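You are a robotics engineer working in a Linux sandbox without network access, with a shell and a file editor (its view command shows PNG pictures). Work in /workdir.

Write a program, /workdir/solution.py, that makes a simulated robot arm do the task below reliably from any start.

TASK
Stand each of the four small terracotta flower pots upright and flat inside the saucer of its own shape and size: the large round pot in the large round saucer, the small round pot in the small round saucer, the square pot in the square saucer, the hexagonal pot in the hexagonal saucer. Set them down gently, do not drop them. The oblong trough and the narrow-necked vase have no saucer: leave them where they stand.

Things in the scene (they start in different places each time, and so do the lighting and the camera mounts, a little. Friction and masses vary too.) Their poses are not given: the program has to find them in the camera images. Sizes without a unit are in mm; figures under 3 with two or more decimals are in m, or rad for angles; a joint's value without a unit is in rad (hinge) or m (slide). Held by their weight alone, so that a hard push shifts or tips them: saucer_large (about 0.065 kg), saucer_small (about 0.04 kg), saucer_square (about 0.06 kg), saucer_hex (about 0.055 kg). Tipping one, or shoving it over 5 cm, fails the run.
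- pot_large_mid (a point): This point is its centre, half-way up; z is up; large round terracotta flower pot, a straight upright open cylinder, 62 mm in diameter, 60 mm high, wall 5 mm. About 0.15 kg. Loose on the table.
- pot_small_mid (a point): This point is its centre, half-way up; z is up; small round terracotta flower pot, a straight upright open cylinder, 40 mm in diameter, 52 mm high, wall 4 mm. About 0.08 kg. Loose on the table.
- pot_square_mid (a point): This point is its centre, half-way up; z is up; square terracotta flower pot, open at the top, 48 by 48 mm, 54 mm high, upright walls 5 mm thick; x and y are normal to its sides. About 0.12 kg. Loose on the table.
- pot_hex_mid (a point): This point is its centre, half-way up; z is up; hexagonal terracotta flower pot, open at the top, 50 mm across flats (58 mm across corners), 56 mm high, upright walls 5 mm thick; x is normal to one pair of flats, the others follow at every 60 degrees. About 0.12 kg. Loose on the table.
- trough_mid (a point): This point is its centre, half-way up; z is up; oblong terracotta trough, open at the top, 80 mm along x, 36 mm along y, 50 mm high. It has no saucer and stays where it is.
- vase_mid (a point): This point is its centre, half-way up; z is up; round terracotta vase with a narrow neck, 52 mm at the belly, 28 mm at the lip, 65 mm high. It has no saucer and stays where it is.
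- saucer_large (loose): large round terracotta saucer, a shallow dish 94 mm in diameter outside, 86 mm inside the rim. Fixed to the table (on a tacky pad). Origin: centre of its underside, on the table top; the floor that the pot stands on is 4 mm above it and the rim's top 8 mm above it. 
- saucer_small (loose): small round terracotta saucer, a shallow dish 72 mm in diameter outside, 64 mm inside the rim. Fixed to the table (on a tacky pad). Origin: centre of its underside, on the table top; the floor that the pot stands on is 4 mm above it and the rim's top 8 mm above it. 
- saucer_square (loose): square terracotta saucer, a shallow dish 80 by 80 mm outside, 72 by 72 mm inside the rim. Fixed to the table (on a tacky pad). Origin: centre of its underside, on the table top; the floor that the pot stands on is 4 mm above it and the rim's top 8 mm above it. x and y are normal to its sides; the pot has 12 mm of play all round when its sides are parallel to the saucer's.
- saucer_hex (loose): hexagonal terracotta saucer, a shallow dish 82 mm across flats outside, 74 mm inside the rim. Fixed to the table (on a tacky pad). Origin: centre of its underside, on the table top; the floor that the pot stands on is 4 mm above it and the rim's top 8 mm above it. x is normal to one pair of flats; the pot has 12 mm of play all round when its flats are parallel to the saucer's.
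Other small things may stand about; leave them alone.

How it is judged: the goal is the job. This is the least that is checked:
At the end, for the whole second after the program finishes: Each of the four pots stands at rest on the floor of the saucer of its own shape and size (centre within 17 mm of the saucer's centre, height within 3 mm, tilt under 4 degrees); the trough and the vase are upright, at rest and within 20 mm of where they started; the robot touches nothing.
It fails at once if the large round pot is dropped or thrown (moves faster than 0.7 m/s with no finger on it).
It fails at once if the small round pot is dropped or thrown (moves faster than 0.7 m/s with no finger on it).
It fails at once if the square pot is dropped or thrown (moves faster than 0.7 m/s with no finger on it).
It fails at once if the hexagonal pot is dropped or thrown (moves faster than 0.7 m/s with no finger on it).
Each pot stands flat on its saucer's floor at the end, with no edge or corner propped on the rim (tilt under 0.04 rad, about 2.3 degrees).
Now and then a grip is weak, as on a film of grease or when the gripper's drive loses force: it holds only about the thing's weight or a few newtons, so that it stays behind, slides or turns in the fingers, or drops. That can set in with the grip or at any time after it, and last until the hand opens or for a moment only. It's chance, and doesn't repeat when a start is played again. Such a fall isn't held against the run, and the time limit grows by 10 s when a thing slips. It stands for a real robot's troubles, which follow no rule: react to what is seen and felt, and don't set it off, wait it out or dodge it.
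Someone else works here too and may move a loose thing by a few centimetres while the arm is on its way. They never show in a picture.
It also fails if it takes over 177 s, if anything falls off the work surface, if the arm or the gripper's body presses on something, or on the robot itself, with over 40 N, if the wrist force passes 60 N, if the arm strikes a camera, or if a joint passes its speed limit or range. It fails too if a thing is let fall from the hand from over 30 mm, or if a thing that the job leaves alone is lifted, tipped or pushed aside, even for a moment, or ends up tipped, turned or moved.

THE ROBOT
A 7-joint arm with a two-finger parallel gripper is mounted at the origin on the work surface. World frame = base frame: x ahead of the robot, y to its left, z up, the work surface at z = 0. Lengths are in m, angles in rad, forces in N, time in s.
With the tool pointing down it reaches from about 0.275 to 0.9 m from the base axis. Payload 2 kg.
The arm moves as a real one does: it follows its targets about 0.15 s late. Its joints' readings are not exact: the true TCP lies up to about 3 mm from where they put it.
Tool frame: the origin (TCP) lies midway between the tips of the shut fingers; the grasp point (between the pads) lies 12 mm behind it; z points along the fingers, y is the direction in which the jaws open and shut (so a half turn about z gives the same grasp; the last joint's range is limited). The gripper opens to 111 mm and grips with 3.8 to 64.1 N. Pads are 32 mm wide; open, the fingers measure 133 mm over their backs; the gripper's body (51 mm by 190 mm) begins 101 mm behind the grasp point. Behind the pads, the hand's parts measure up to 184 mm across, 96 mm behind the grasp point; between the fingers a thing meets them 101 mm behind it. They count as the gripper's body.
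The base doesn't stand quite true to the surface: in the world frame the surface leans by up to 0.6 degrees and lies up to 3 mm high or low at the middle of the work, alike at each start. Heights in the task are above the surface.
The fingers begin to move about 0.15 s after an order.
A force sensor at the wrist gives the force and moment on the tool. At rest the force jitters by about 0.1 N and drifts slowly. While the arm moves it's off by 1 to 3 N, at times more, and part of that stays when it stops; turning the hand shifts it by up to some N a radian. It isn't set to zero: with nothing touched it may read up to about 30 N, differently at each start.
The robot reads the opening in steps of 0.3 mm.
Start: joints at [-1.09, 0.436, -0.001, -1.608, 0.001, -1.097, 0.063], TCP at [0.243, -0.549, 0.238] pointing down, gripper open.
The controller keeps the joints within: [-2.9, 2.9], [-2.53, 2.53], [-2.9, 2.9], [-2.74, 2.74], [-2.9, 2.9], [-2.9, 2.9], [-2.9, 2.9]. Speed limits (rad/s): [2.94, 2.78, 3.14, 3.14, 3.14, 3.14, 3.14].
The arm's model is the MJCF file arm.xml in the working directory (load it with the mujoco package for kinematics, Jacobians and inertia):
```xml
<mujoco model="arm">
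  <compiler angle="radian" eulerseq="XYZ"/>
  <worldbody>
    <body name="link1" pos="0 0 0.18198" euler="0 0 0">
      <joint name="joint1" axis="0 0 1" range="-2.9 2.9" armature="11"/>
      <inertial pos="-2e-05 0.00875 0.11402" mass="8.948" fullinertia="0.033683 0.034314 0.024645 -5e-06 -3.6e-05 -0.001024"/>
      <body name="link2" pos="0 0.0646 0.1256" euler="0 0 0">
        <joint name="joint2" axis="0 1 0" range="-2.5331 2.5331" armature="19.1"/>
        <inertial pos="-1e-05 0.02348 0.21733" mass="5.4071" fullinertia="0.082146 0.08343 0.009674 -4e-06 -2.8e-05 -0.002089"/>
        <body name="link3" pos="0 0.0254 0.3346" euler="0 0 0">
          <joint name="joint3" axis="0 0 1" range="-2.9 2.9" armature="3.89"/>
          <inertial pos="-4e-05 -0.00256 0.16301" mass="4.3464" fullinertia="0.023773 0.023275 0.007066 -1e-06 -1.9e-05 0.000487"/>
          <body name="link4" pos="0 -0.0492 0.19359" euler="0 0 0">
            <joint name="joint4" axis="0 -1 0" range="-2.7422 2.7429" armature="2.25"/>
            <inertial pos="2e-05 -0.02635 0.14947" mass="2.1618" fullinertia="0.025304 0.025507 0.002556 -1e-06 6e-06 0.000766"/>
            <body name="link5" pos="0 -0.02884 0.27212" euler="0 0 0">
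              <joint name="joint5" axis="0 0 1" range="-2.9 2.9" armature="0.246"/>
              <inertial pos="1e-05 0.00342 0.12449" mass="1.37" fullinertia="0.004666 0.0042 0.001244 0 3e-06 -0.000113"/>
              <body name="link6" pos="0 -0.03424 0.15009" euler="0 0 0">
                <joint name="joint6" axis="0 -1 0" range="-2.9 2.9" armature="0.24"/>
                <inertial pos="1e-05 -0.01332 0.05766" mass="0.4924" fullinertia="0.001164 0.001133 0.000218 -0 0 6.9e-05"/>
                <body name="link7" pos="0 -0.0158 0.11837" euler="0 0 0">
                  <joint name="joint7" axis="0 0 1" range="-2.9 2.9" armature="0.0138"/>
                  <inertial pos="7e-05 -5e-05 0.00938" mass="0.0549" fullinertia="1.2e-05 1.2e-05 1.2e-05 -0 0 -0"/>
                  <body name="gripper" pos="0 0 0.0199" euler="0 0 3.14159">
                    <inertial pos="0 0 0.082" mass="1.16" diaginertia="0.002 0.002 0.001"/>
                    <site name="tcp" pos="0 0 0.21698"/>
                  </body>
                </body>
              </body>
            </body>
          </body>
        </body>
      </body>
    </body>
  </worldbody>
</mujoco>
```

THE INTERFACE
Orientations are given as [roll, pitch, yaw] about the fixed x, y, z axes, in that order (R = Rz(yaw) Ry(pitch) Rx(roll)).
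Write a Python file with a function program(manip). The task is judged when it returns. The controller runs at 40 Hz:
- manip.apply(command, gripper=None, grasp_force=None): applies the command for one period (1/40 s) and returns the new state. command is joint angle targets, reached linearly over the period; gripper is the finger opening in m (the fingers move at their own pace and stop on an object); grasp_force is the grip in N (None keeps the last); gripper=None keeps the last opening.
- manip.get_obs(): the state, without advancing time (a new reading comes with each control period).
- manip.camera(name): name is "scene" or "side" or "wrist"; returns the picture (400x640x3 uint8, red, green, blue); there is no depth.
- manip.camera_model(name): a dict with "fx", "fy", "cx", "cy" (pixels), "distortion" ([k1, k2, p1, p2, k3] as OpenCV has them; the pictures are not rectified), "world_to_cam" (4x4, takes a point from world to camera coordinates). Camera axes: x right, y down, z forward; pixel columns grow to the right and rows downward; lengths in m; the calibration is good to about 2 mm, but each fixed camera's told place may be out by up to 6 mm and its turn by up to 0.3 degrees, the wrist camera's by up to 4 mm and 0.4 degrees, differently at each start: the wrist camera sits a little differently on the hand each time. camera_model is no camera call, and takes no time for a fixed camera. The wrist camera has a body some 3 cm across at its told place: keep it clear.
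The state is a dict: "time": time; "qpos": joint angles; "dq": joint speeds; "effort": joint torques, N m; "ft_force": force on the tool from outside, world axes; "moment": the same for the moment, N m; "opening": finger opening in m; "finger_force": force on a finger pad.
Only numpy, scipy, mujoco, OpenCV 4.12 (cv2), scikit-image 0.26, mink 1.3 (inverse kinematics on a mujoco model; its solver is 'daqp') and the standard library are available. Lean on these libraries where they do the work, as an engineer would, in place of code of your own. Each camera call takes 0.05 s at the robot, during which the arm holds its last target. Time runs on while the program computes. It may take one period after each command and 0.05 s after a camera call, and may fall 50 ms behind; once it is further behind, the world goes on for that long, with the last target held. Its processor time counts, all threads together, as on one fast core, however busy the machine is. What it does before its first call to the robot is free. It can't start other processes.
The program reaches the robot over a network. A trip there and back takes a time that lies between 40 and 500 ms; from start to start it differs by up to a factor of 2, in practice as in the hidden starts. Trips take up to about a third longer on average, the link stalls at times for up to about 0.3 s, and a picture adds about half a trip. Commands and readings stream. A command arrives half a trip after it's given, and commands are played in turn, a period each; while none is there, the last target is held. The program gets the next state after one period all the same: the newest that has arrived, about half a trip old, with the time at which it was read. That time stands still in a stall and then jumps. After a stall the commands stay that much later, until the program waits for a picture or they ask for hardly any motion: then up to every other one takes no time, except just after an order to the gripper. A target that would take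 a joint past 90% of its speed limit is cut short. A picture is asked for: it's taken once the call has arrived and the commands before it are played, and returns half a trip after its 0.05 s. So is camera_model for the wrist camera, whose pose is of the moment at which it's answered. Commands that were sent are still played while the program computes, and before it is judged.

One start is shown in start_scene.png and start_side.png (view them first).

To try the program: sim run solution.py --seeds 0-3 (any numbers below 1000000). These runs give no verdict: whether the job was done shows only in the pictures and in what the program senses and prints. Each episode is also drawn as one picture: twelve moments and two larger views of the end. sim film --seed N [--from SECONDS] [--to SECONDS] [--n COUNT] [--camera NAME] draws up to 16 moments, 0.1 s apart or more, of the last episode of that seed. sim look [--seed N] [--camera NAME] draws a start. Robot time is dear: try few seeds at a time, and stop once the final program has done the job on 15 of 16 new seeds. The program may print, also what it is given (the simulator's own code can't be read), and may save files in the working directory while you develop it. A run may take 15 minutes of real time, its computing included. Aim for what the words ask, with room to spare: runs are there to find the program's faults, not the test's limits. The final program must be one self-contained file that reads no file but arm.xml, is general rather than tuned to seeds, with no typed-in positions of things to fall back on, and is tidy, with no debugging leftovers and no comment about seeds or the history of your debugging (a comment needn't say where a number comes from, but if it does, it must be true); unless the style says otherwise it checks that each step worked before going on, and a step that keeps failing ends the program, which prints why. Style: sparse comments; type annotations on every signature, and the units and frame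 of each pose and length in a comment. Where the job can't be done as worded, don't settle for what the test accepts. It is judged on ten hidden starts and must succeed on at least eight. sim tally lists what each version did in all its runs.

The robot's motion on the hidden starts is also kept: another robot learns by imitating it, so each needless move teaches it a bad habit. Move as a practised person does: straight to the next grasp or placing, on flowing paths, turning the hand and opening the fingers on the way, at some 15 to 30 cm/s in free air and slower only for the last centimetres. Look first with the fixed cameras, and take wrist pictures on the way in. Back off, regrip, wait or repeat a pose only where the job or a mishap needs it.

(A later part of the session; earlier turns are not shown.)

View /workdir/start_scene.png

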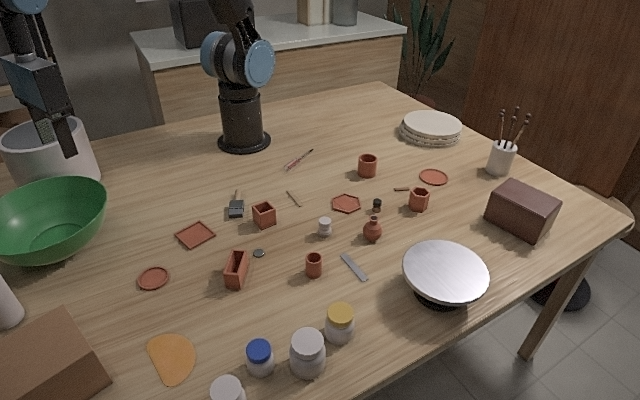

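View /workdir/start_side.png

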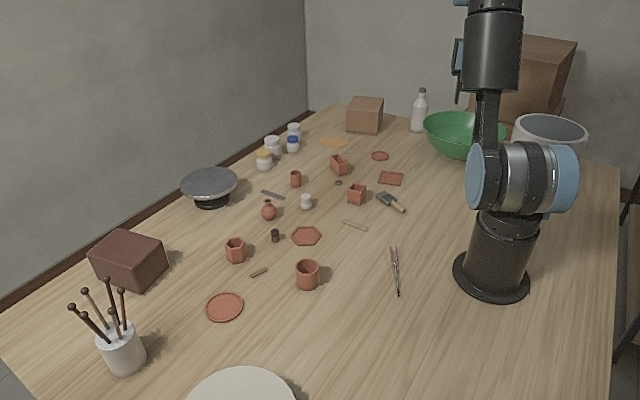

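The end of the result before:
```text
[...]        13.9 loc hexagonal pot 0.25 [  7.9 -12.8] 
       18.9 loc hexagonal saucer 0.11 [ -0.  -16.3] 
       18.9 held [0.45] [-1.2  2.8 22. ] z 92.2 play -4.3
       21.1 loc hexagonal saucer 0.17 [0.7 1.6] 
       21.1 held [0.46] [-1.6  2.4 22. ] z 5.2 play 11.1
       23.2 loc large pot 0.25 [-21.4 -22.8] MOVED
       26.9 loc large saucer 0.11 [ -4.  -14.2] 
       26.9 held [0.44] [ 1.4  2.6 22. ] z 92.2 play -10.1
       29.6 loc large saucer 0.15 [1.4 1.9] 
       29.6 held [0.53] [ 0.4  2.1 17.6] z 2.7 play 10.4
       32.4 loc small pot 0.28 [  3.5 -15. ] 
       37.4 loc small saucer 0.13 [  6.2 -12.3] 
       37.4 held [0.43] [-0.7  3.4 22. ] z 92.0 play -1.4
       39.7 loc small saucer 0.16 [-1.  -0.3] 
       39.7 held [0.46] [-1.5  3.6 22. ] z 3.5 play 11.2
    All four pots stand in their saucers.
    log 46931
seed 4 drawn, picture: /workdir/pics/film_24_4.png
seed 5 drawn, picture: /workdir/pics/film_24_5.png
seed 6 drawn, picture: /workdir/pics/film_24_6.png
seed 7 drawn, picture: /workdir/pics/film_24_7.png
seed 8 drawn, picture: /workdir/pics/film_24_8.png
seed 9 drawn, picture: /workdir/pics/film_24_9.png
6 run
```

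```bash
cd /workdir; PYTHONPATH=dev python - <<'E'
from ed import *
between("        hand = self.pose()\n        view = View","def jaw_yaws",'''        return View(picture, {**self.lens, "world_to_cam": self.tool_to_cam @ np.linalg.inv(self.pose())}, 0.52)

    def hide_in(self, view: View) -> None:
        for part in self.hand_parts():
            view.hide(transform(self.pose(), part))


''')
rep("        view = self.arm.look()\n        self.find(view, pot)","        view = self.arm.look()\n        self.arm.hide_in(view)\n        self.find(view, pot)")
rep("        view.hide(transform(seen, pot.corners))\n","        view.hide(transform(seen, pot.corners))\n        self.arm.hide_in(view)\n")
save()
E
cat > dev/h.py <<'E'
import pickle,glob,time,sys
sys.path.insert(0,'.')
from solution import *
np.set_printoptions(precision=1,suppress=True,linewidth=250)
ims=[]
for k in sys.argv[1:]:
    L=pickle.load(open(f'dev/data/r{k}.pkl','rb'))
    class M:
        o=L['models']['wrist'][1]
        def get_obs(s): return s.o
        def camera_model(s,n): return L['models'][n][0]
        def camera(s,n): return s.im
    m=M();A=Arm(m);row=[];print(k)
    for n,im,o in L['pics']:
        if n!='wrist' or o['finger_force']<1: continue
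        m.im,m.o=im,o;v=A.look();H=A.pose();pot=min(SAUCER_OF,key=lambda p:abs(p.width-o['opening']))
        E=H@POINT_DOWN @ pose_at(-GRASP_HEIGHT * UP, np.pi / 2)
        c,P=v.fit(pot,[E],np.vstack([level_offsets(0.006, 0.003) + z * UP for z in np.arange(-0.03, 0.019, 0.006)]))
        r=v.on_plane(v.project(transform(P,pot.height*UP)),transform(E,pot.height*UP))
        print(f'  {pot.name[:3]} {c:.2f}',transform(np.linalg.inv(H),r)[:2]*1000,f'{(P-E)[2,3]*1000:.0f}',end='')
        I=cv2.resize(v.rgb.astype('u1'),None,fx=1.6,fy=1.6)
        for cs in (pot.corners,ring(pot.sides,pot.width-2*pot.wall,pot.height)):
            for x in v.project(v.outline(transform(P,cs),40)[0]): cv2.circle(I,tuple((x*1.6+.3).round().astype(int)),1,(0,255,255),-1)
        row.append(I[270:530,380:620])
    print();ims.append(np.hstack((row+row)[:8]))
cv2.imwrite('dev/o2.png',np.vstack(ims)[...,::-1])
E
python dev/h.py 64053 94430 83657 16508 90694 46931; python dev/t.py 16508 40.2 41.4 1; echo; python dev/t.py 94430 16.5 19 4
```

View /workdir/dev/o2.png

```text
64053
  lar 0.46 [-0.8  1. ] -3  lar 0.49 [-1.   0.9] -2  hex 0.30 [0.1 1.4] -4  hex 0.31 [0.  1.4] -4  squ 0.33 [1.1 1.3] -4  squ 0.48 [-0.2  0.7] -10  sma 0.30 [-0.5  1.4] -11  sma 0.33 [-0.6  1.3] -8
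94430
  squ 0.22 [-1.5  2. ] -3  squ 0.27 [-1.8  2. ] -1  lar 0.41 [1.9 2.1] -2  lar 0.46 [-3.3  1.8] 9  hex 0.35 [0.5 2.3] -5  hex 0.34 [0.2 2.1] -1  sma 0.35 [0.6 2.5] -5  sma 0.36 [0.2 2.5] -4
83657
  lar 0.29 [-2.2  1.9] 3  lar 0.31 [-2.3  2. ] 4  hex 0.28 [0.4 2.2] 1  hex 0.29 [-1.2  2.2] 4  squ 0.37 [1.4 1.8] 5  squ 0.39 [1.1 2.1] 6  sma 0.30 [-1.3  2.2] -3  sma 0.33 [-1.6  2.2] -0
16508
  lar 0.39 [-2.3 -0.3] -0  lar 0.40 [-2.4 -0.3] -1  hex 0.30 [-1.3 -0.1] -1  hex 0.31 [-1.9 -0. ] 0  sma 0.34 [-0.9 -0.2] -1  sma 0.35 [-1.2 -0.2] -2  squ 0.32 [0.9 0.2] -5  squ 0.39 [0.5 0.3] -4
90694
  hex 0.31 [-2.5 -0.7] 0  hex 0.32 [-3.  -0.8] 1  lar 0.36 [-1.2 -0.1] -1  lar 0.39 [-2.  -0.5] -0  sma 0.33 [-1.8 -0.1] -4  sma 0.36 [-2.5 -0.2] -5  squ 0.34 [-1.  -0.2] -0  squ 0.44 [-2.8 -0.6] -5
46931
  squ 0.33 [-3.2  2.7] 2  squ 0.35 [-4.2  2.8] 4  hex 0.37 [-1.3  2.7] 0  hex 0.34 [-1.8  2.5] 0  lar 0.37 [1.4 2.6] -1  lar 0.37 [-1.7  1.8] 6  sma 0.37 [-1.3  2.7] -5  sma 0.45 [-1.3  3.1] 0
40.225 [ 397. -322.   68.] 48.4 [-0.4  0.3 -0.3] None 47.9 18.0
40.250 [ 397.1 -322.8   65.7] 46.4 [-0.5  0.1 -0.9] None 47.9 18.0
40.275 [ 397.4 -323.4   63.6] 44.5 [-0.9 -0.4 -0.5] None 47.9 18.0
40.300 [ 397.6 -323.8   61.5] 42.7 [-0.7 -0.4 -1.4] None 47.9 18.0
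40.325 [ 397.8 -324.    59.6] 41.1 [-0.2 -1.4 -0.9] None 47.9 18.0
40.350 [ 398.  -324.1   57.7] 39.5 [ 0.  -1.2 -0.6] None 47.9 18.0
40.375 [ 398.1 -324.2   55.8] 38.2 [ 0.3 -1.7 -1.1] None 47.9 18.0
40.400 [ 398.1 -324.2   53.9] 36.9 [-0.5 -1.4 -1.6] None 47.9 18.0
40.425 [ 398.1 -324.2   52. ] 35.9 [-1.2 -1.8 -1.2] 0.0 47.9 18.0
40.450 [ 398.1 -324.2   50.2] 35.0 [-1.2 -1.  -1.2] None 47.9 18.0
40.467 [ 398.1 -324.2   48.9] 34.2 [-0.9 -0.8 -1.1] None 47.9 18.0
40.500 [ 398.1 -324.1   46.5] 33.6 [-0.1 -0.9 -1.6] None 47.9 18.0
40.525 [ 398.  -324.1   44.7] 33.1 [-0.  -0.6 -1.8] None 47.9 6.0
40.550 [ 398. -324.   43.] 32.6 [ 0.2 -0.  -1.5] None 47.9 6.0
40.567 [ 398.  -323.9   41.8] 32.3 [-0.2  0.  -1.8] None 47.9 6.0
40.600 [ 397.9 -323.8   39.8] 32.0 [-0.8  0.  -2.1] None 47.9 6.0
40.625 [ 397.9 -323.7   38.4] 31.7 [-0.6 -0.  -1.2] None 47.9 6.0
40.650 [ 397.8 -323.6   37.1] 31.5 [-1.3  0.1 -1.4] None 47.9 6.0
40.667 [ 397.8 -323.6   36.3] 31.2 [-0.8 -0.1 -1.8] None 47.9 6.0
40.700 [ 397.8 -323.5   35.1] 31.0 [-0.4 -0.1 -1.1] None 47.9 6.0
40.725 [ 397.8 -323.5   34.3] 30.7 [-0.7 -0.1 -1.5] None 47.9 6.0
40.750 [ 397.8 -323.5   33.6] 30.5 [-0.5 -0.3 -1.4] None 47.9 6.0
40.775 [ 397.8 -323.5   33.1] 30.2 [-0.3  0.1 -1.5] None 47.9 6.0
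40.800 [ 397.9 -323.5   32.8] 30.0 [0.7 3.5 9.1] None 47.9 6.0
40.825 [ 398.  -323.5   32.6] 32.8 [ 0.5  3.3 10.9] None 47.9 6.0
41.067 [ 398.2 -323.7   32.1] 32.8 [-1.1  0.7  0.8] 0.082 47.9 6.0
41.100 [ 398.3 -323.7   32.1] 32.8 [ 0.1 -0.2 -1. ] None 47.9 6.0
41.125 [ 398.3 -323.7   32.1] 32.8 [-0.3 -0.1 -1.3] None 47.9 6.0
41.150 [ 398.3 -323.7   32.2] 32.8 [-0.1 -0.2 -0.9] None 47.9 6.0
41.175 [ 398.3 -323.7   32.2] 32.8 [-0.4 -0.1 -1.1] None 47.9 6.0
41.200 [ 398.3 -323.7   32.2] 32.8 [-0.1 -0.2 -1. ] None 47.9 6.0
41.225 [ 398.2 -323.7   32.2] 32.8 [-0.2 -0.1 -0.9] None 47.9 6.0
41.250 [ 398.2 -323.6   32.3] 32.8 [-0.2 -0.1 -0.9] None 47.9 6.0
41.275 [ 398.1 -323.6   32.3] 32.8 [-0.2 -0.1 -0.9] None 47.9 6.0
41.300 [ 398.1 -323.6   32.3] 32.8 [-0.3 -0.  -0.8] None 47.9 6.0
41.325 [ 398.1 -323.6   32.4] 32.8 [-0.3 -0.1  0.2] None 49.1 0.0
41.350 [ 398.1 -323.6   32.5] 32.8 [-0.3 -0.   0. ] None 52.6 0.0
41.375 [ 398.1 -323.6   32.5] 32.8 [-0.3 -0.2  0.2] None 58.0 0.0

16.517 [408.5 293.9  46.5] 33.8 [ 0.1 -1.  -0.9] None 60.8 18.0
16.617 [408.4 293.8  39.9] 32.1 [ 0.2 -0.8 -1.6] None 61.1 6.0
16.717 [408.2 293.6  35.1] 31.1 [ 0.  -0.8 -1.3] None 61.1 6.0
16.817 [408.3 293.7  32.8] 30.1 [-0.7 -1.1  0.8] None 60.5 6.0
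16.917 [408.6 293.9  31.9] 29.1 [-0.7 -1.   0.8] None 60.5 6.0
17.017 [408.7 294.1  31. ] 28.1 [-0.5 -0.4  1.2] None 60.5 6.0
17.117 [408.7 294.   29.9] 27.1 [-0.2 -1.1  0.6] None 60.5 6.0
17.217 [408.6 293.8  28.7] 26.1 [-0.1 -0.7  0.4] None 60.5 6.0
17.317 [408.5 293.7  27.5] 25.1 [-0.8 -0.7  1.1] None 60.5 6.0
17.417 [408.6 293.6  26.4] 24.1 [-0.7 -0.5  0.8] None 60.5 6.0
17.517 [408.6 293.5  25.4] 23.1 [-0.4 -0.7  0.7] None 60.5 6.0
17.617 [408.6 293.5  24.4] 22.1 [-0.7 -0.7  0.4] None 60.5 6.0
17.717 [408.6 293.5  23.4] 21.1 [-0.3 -0.7  0.2] None 60.5 6.0
17.817 [408.6 293.5  22.4] 20.1 [-0.5 -0.7  0.2] None 60.5 6.0
17.917 [408.6 293.5  21.4] 19.1 [ 0.1 -1.1  0.1] None 60.5 6.0
18.017 [408.6 293.6  20.4] 18.1 [ 0.2 -0.8  0.6] None 60.5 6.0
18.117 [408.6 293.5  19.4] 17.1 [ 0.2 -1.   0.4] None 60.5 6.0
18.217 [408.6 293.5  18.4] 16.1 [-0.4 -1.4  0.5] None 60.5 6.0
18.317 [408.6 293.6  17.4] 15.1 [-0.3 -1.   0.6] None 60.5 6.0
18.417 [408.6 293.5  16.4] 14.1 [ 0.3 -1.2  0.7] None 60.5 6.0
18.517 [408.6 293.5  15.4] 13.5 [ 0.6 -1.7  0.3] None 60.5 6.0
18.617 [408.6 293.5  14.5] 13.1 [ 0.4 -1.2  0.9] None 60.5 6.0
18.717 [408.6 293.5  13.8] 13.9 [-1.  -0.4 11.5] None 60.5 6.0
```

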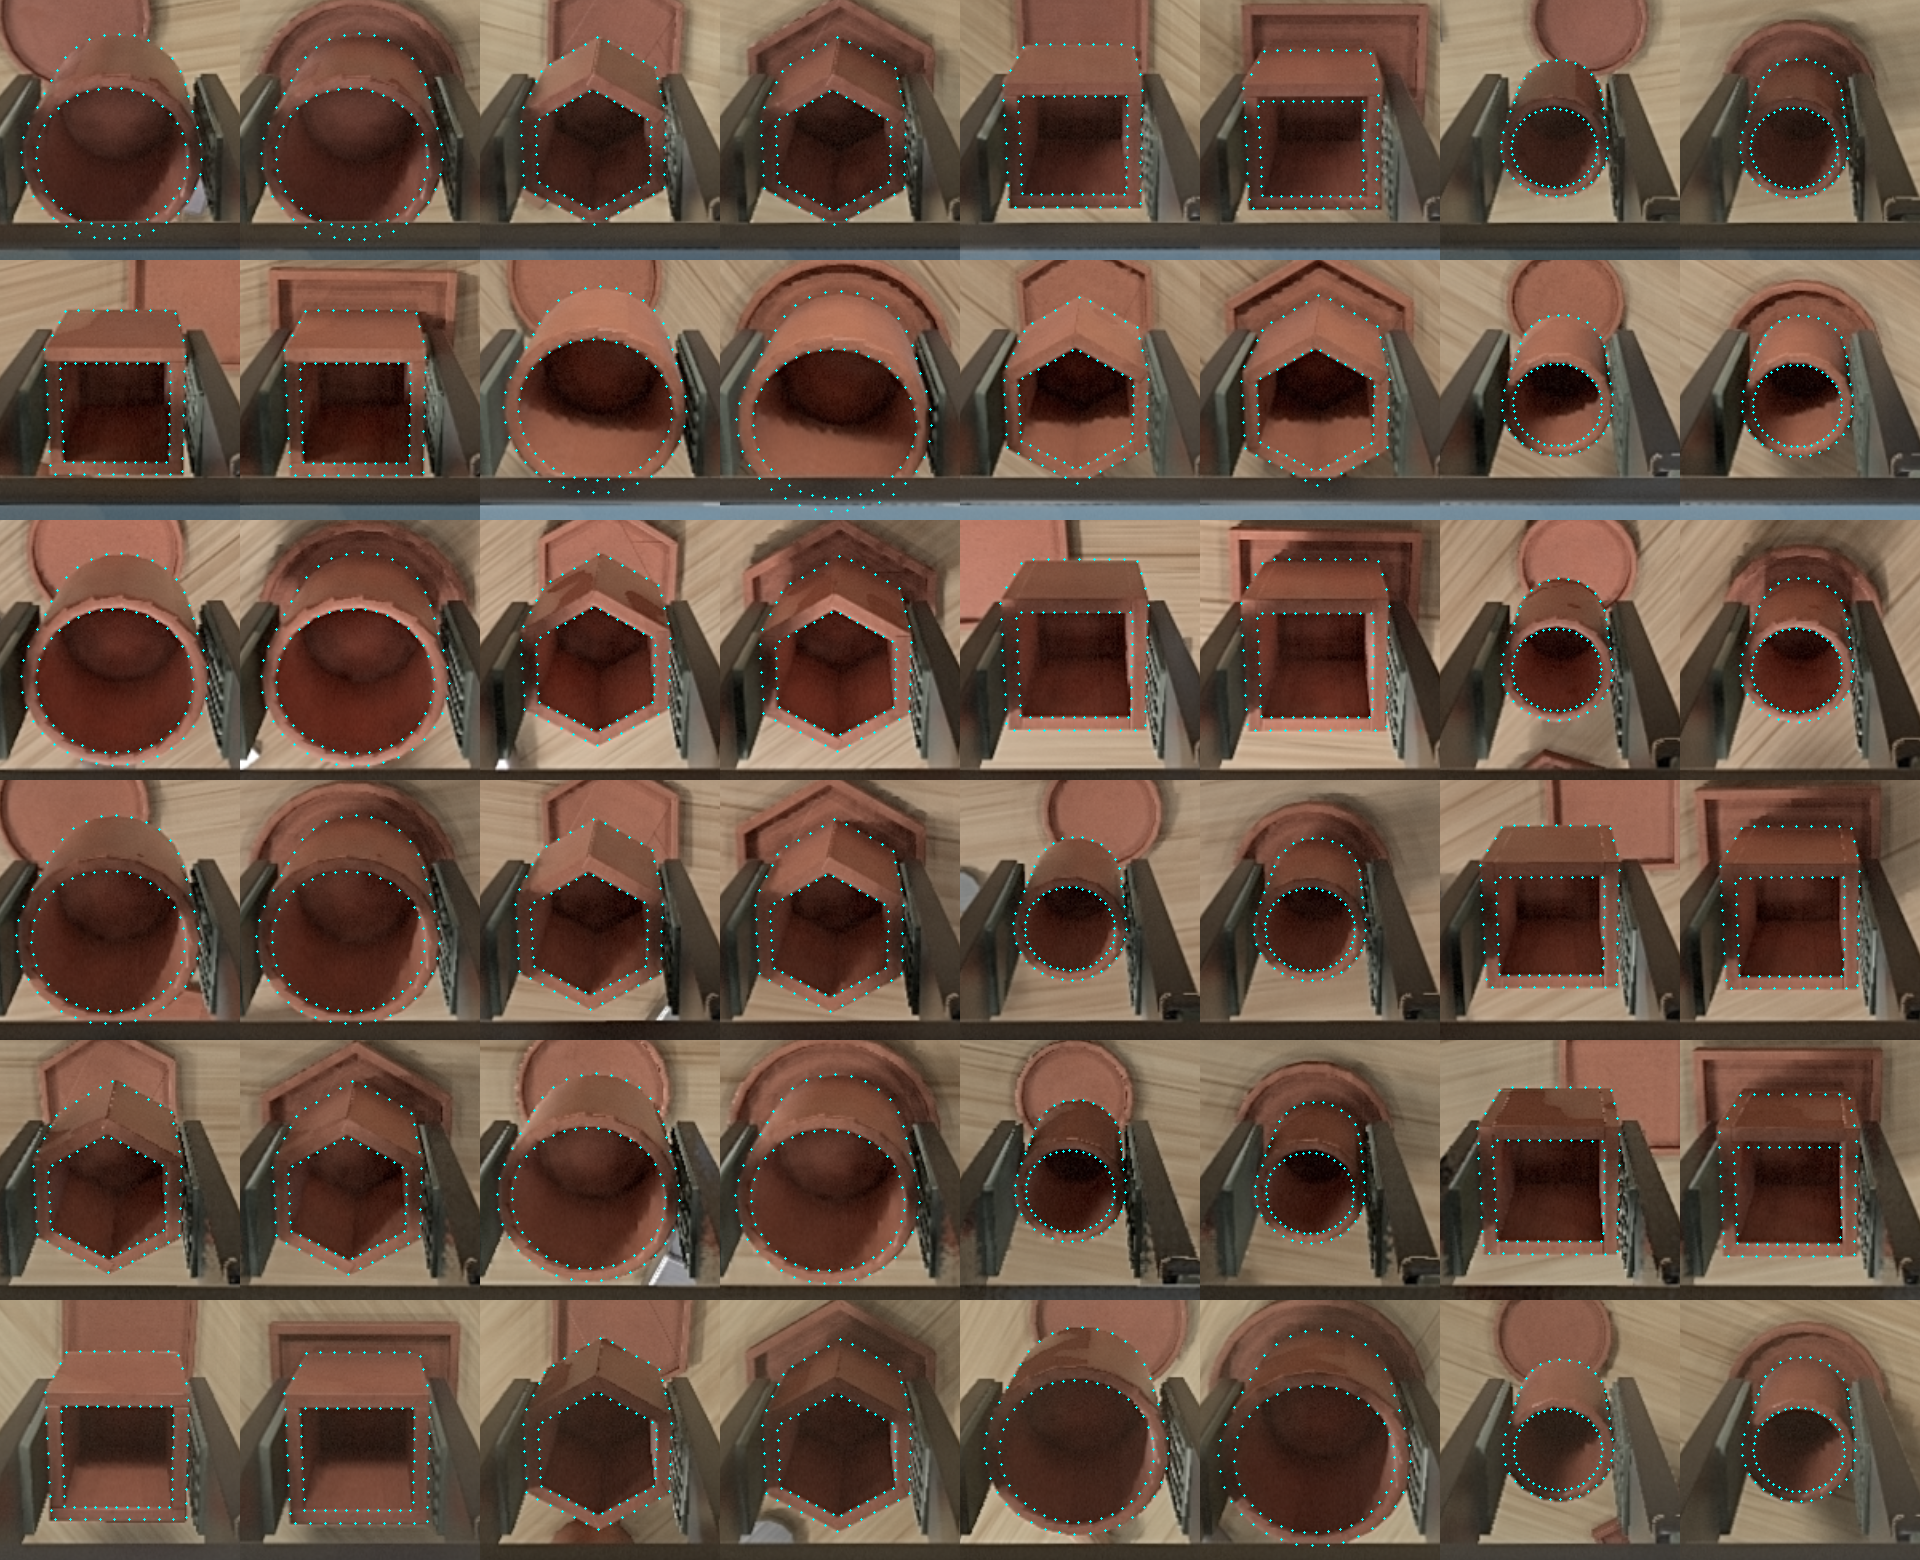

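```bash
cd /workdir; PYTHONPATH=dev python - <<'E'
from ed import *
rep("CARRY_GRIP, LANDING_GRIP = 18.0, 6.0  # N","GRIP = 9.0  # N, light enough for the pads to give before a pot is pressed hard")
rep("3.0, 18.0  # N","3.0, 25.0  # N")
rep("force: float = CARRY_GRIP, ","")
rep('"grasp_force": force','"grasp_force": GRIP')
rep("""                if not loads:
                    arm.set_jaws(0.0, LANDING_GRIP)  # the pads then give before the pot is pressed hard
""","")
rep("            arm.set_jaws(0.0)\n            legs","            legs")
rep("        self.arm.set_jaws(0.0)\n","")
rep("0.005 + 0.005 * gap","0.005 + 0.006 * gap")
between("    def release(","def program",'''    def release(self, pot: Shape) -> None:
        self.held = None
        self.arm.set_jaws(pot.width + JAW_ROOM)
        self.arm.await_opening(pot.width + 0.006)


''')
rep("    def plan(",'''    def await_opening(self, opening: float) -> None:
        """Make sure that the fingers are more than `opening` (m) apart."""
        if not self.wait_for(lambda: self.state["opening"] > opening):
            raise Mishap("the fingers do not open")

    def plan(''')
rep("        self.arm.travel(hover)\n","        self.arm.travel(hover)\n        self.arm.await_opening(pot.width)\n")
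rep("+ np.pi / 2)\n            self.arm.set_jaws(pot.width + JAW_ROOM)\n","+ np.pi / 2)\n            self.arm.set_jaws(pot.width + JAW_ROOM, above=pot.height + 0.01)\n")
rep("        return play(pot, self.things[pot], self.things[saucer]) > 0.006\n","        self.things[pot][2, 3] = FLOOR\n        return play(pot, self.things[pot], self.things[saucer]) > 0.006\n")
save()
E
cat > dev/inj.py <<'E'

# dev only: let each pot go once in mid-carry
_done=set();_carry=Job.carry;_step=Arm.step;_n=[None]
def _c(s,pot):
    _n[0]=None if pot in _done else 0;_done.add(pot);_n[1:]=[pot];_carry(s,pot)
Job.carry=_c
def _s(s,p):
    if _n[0] is not None:
        _n[0]+=1
        if _n[0]==40: s.set_jaws(_n[1].width+.002)
        if _n[0]==47: s.set_jaws(0.)
    _step(s,p)
Arm.step=_s
E
cat > dev/inj2.py <<'E'

# dev only: swapped identities, and saucers that are not where the first look put them
_init=Job.__init__
def _in(s,m):
    _init(s,m);a,b=list(SAUCER_OF)[2:];s.things[a],s.things[b]=s.things[b],s.things[a]
    for k,d in zip(SAUCER_OF.values(),[(.04,0),(.03,.03),(0,-.04),(-.04,0)]): s.things[k][:2,3]+=d
Job.__init__=_in
_done=[];_lw=Job.lower
def _l2(s,pot):
    if pot not in _done:
        s.things[SAUCER_OF[pot]][:2,3]+=[(.02,0),(-.02,0),(0,.022),(.018,-.018)][len(_done)];_done.append(pot)
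    return _lw(s,pot)
Job.lower=_l2
E
cat solution.py dev/rec.py dev/inj.py > dev/vi.py; cat solution.py dev/rec.py dev/inj2.py > dev/vj.py; sim run dev/vi.py --seeds 10-11;  sim run dev/vj.py --seeds 12
```

```text
seed 10: stopped at 47.79 s: the force at the wrist passed 60 N (47.79 s, 0.42 s of it while the program computed)
  peaks (forces smoothed over 0.04 s; joint_speed as a share of its limit): {'wrist_N': 66.93, 'joint_speed': 0.23}
  printed:
        3.4 loc large pot 0.20 [-0.2 -7.6] 
    large pot: it slipped out of the fingers
        7.6 loc large pot 0.19 [38.3  0.9] MOVED
    large pot: it slipped out of the fingers
       11.2 loc large pot 0.21 [-1.7  2.7] 
       14.3 loc large saucer 0.13 [-5.6 -4.4] 
       14.3 held [0.34] [-0.9 -1.6 22. ] z 92.7 play -27.8
       16.4 loc large saucer 0.16 [ 2.4 -0.6] 
       16.4 held [0.4] [-1.1 -1.8 22. ] z 4.0 play 9.7
       19.0 loc square pot 0.14 [-1.7 -6.4] 
    square pot: it slipped out of the fingers
       23.1 loc square pot 0.20 [41.9 -0.8] MOVED
       26.6 loc square saucer 0.14 [-7.  -6.3] 
       26.6 held [0.34] [-1.2 -1.6 22. ] z 93.5 play 4.7
       28.6 loc square saucer 0.15 [3.5 0.2] 
       28.6 held [0.36] [-1.7 -1.7 22. ] z 3.6 play 8.9
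       31.4 loc hexagonal pot 0.20 [-5.1 -7.7] 
    hexagonal pot: it slipped out of the fingers
       35.7 loc hexagonal pot 0.21 [-15.6  35.3] MOVED
       39.1 loc hexagonal saucer 0.14 [-5.1 -9.2] 
       39.1 held [0.29] [-1.5 -1.5 22. ] z 92.3 play 2.3
       41.1 loc hexagonal saucer 0.16 [0.3 1. ] 
       41.1 held [0.31] [-1.9 -1.5 22. ] z 3.7 play 10.8
       43.8 loc small pot 0.19 [-3.8 -7.8] 
    small pot: it slipped out of the fingers
       46.9 loc small pot 0.20 [-2.2  0.2] 
    log 38479
seed 11: ran (15.44 s, 0.88 s of it while the program computed)
  peaks (forces smoothed over 0.04 s; joint_speed as a share of its limit): {'wrist_N': 2.36, 'joint_speed': 0.36}
  printed:
        3.5 loc square pot 0.18 [-6.3 -0.6] 
    square pot: it slipped out of the fingers
        9.2 loc square pot 0.46 [-54.8  26.8] MOVED
    square pot: the square pot is not standing where it was expected
       10.9 loc square pot 0.61 [ 2.5 72.4] MOVED
    square pot: the square pot is not standing where it was expected
       12.2 loc square pot 0.59 [ 2.7 75. ] MOVED
    square pot: the square pot is not standing where it was expected
       13.5 loc square pot 0.59 [-7.9 -1.8] 
       13.5 loc large pot 0.73 [ 6.4 -7.9] 
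       13.5 loc small pot 0.69 [-10.4   1.4] 
       13.5 loc hexagonal pot 0.66 [0.5 2.8] 
    square pot: the square pot is not standing where it was expected
    Giving up: the square pot is not in its saucer after 5 tries.
    log 46629
seed 10 drawn, picture: /workdir/pics/film_26_10.png
seed 11 drawn, picture: /workdir/pics/film_26_11.png
2 run
seed 12: ran (53.33 s, 0.78 s of it while the program computed)
  peaks (forces smoothed over 0.04 s; joint_speed as a share of its limit): {'wrist_N': 18.16, 'joint_speed': 0.23}
  printed:
        3.0 loc hexagonal pot 0.44 [-3.4 -2.6] 
        3.0 loc large pot 0.71 [-4.1 -2.8] 
        3.1 loc small pot 0.50 [ 0.8 -4.3] 
        3.1 loc square pot 0.23 [-4.4  0.4] 
    hexagonal pot: the square pot was taken for the hexagonal pot
        4.5 loc hexagonal pot 0.17 [-11.5   1. ] 
    hexagonal pot: it slipped out of the fingers
        7.9 loc hexagonal pot 0.21 [ 0.9 -0.8] 
       11.4 loc hexagonal saucer 0.14 [33.3 -1.5] MOVED
       11.4 held [0.25] [-1.   0.1 22. ] z 92.7 play -23.8
       13.3 loc hexagonal saucer 0.38 [-24.5  -1.2] MOVED
       13.3 held [0.25] [-1.2  0.4 22. ] z 7.5 play -13.0
    hexagonal pot: not seated, setting it down again
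       15.3 loc hexagonal saucer 0.19 [2.8 1.6] 
       15.3 held [0.3] [-1.2  0.1 22. ] z 3.6 play 8.5
       17.4 loc small pot 0.22 [-10.1  -0.3] 
    small pot: it slipped out of the fingers
       20.8 loc small pot 0.22 [ 0.3 -0.3] 
       24.4 loc small saucer 0.15 [-37.6 -30.7] MOVED
       24.4 held [0.29] [-0.8  0.7 22. ] z 92.9 play -34.2
       26.3 loc small saucer 0.15 [20.4 -1.1] MOVED
       26.3 held [0.38] [-0.5  0.7 22. ] z 7.1 play -6.7
    small pot: not seated, setting it down again
       28.3 loc small saucer 0.17 [-1.6  0.5] 
       28.3 held [0.37] [-0.8  0.5 22. ] z 3.6 play 10.9
       30.8 loc square pot 0.28 [-1.3  0.2] 
       36.0 loc square saucer 0.12 [-4.4 40.3] MOVED
       36.0 held [0.31] [-0.6  0.5 22. ] z 91.7 play -46.0
       38.5 loc square saucer 0.14 [ -1.4 -24.3] MOVED
       38.5 held [0.31] [-0.3  0.6 22. ] z 5.4 play -9.7
    square pot: not seated, setting it down again
       41.0 loc square saucer 0.15 [0.6 0.5] 
       41.0 held [0.34] [-0.5  0.5 22. ] z 1.5 play 11.0
       43.0 loc large pot 0.24 [-6.6  0.6] 
       46.5 loc large saucer 0.31 [-47.8  -1.7] MOVED
       46.5 held [0.31] [ 0.3  0.7 22. ] z 93.3 play -28.9
       48.1 loc large saucer 0.22 [-17.1  19. ] MOVED
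       48.1 held [0.35] [-0.3  0.2 22. ] z 8.5 play -12.7
    large pot: not seated, setting it down again
       50.0 loc large saucer 0.14 [ 0.1 -0.7] 
       50.0 held [0.39] [-0.1  0.6 22. ] z 4.1 play 11.7
    All four pots stand in their saucers.
    log 69144
seed 12 drawn, picture: /workdir/pics/film_27_12.png
1 run
```

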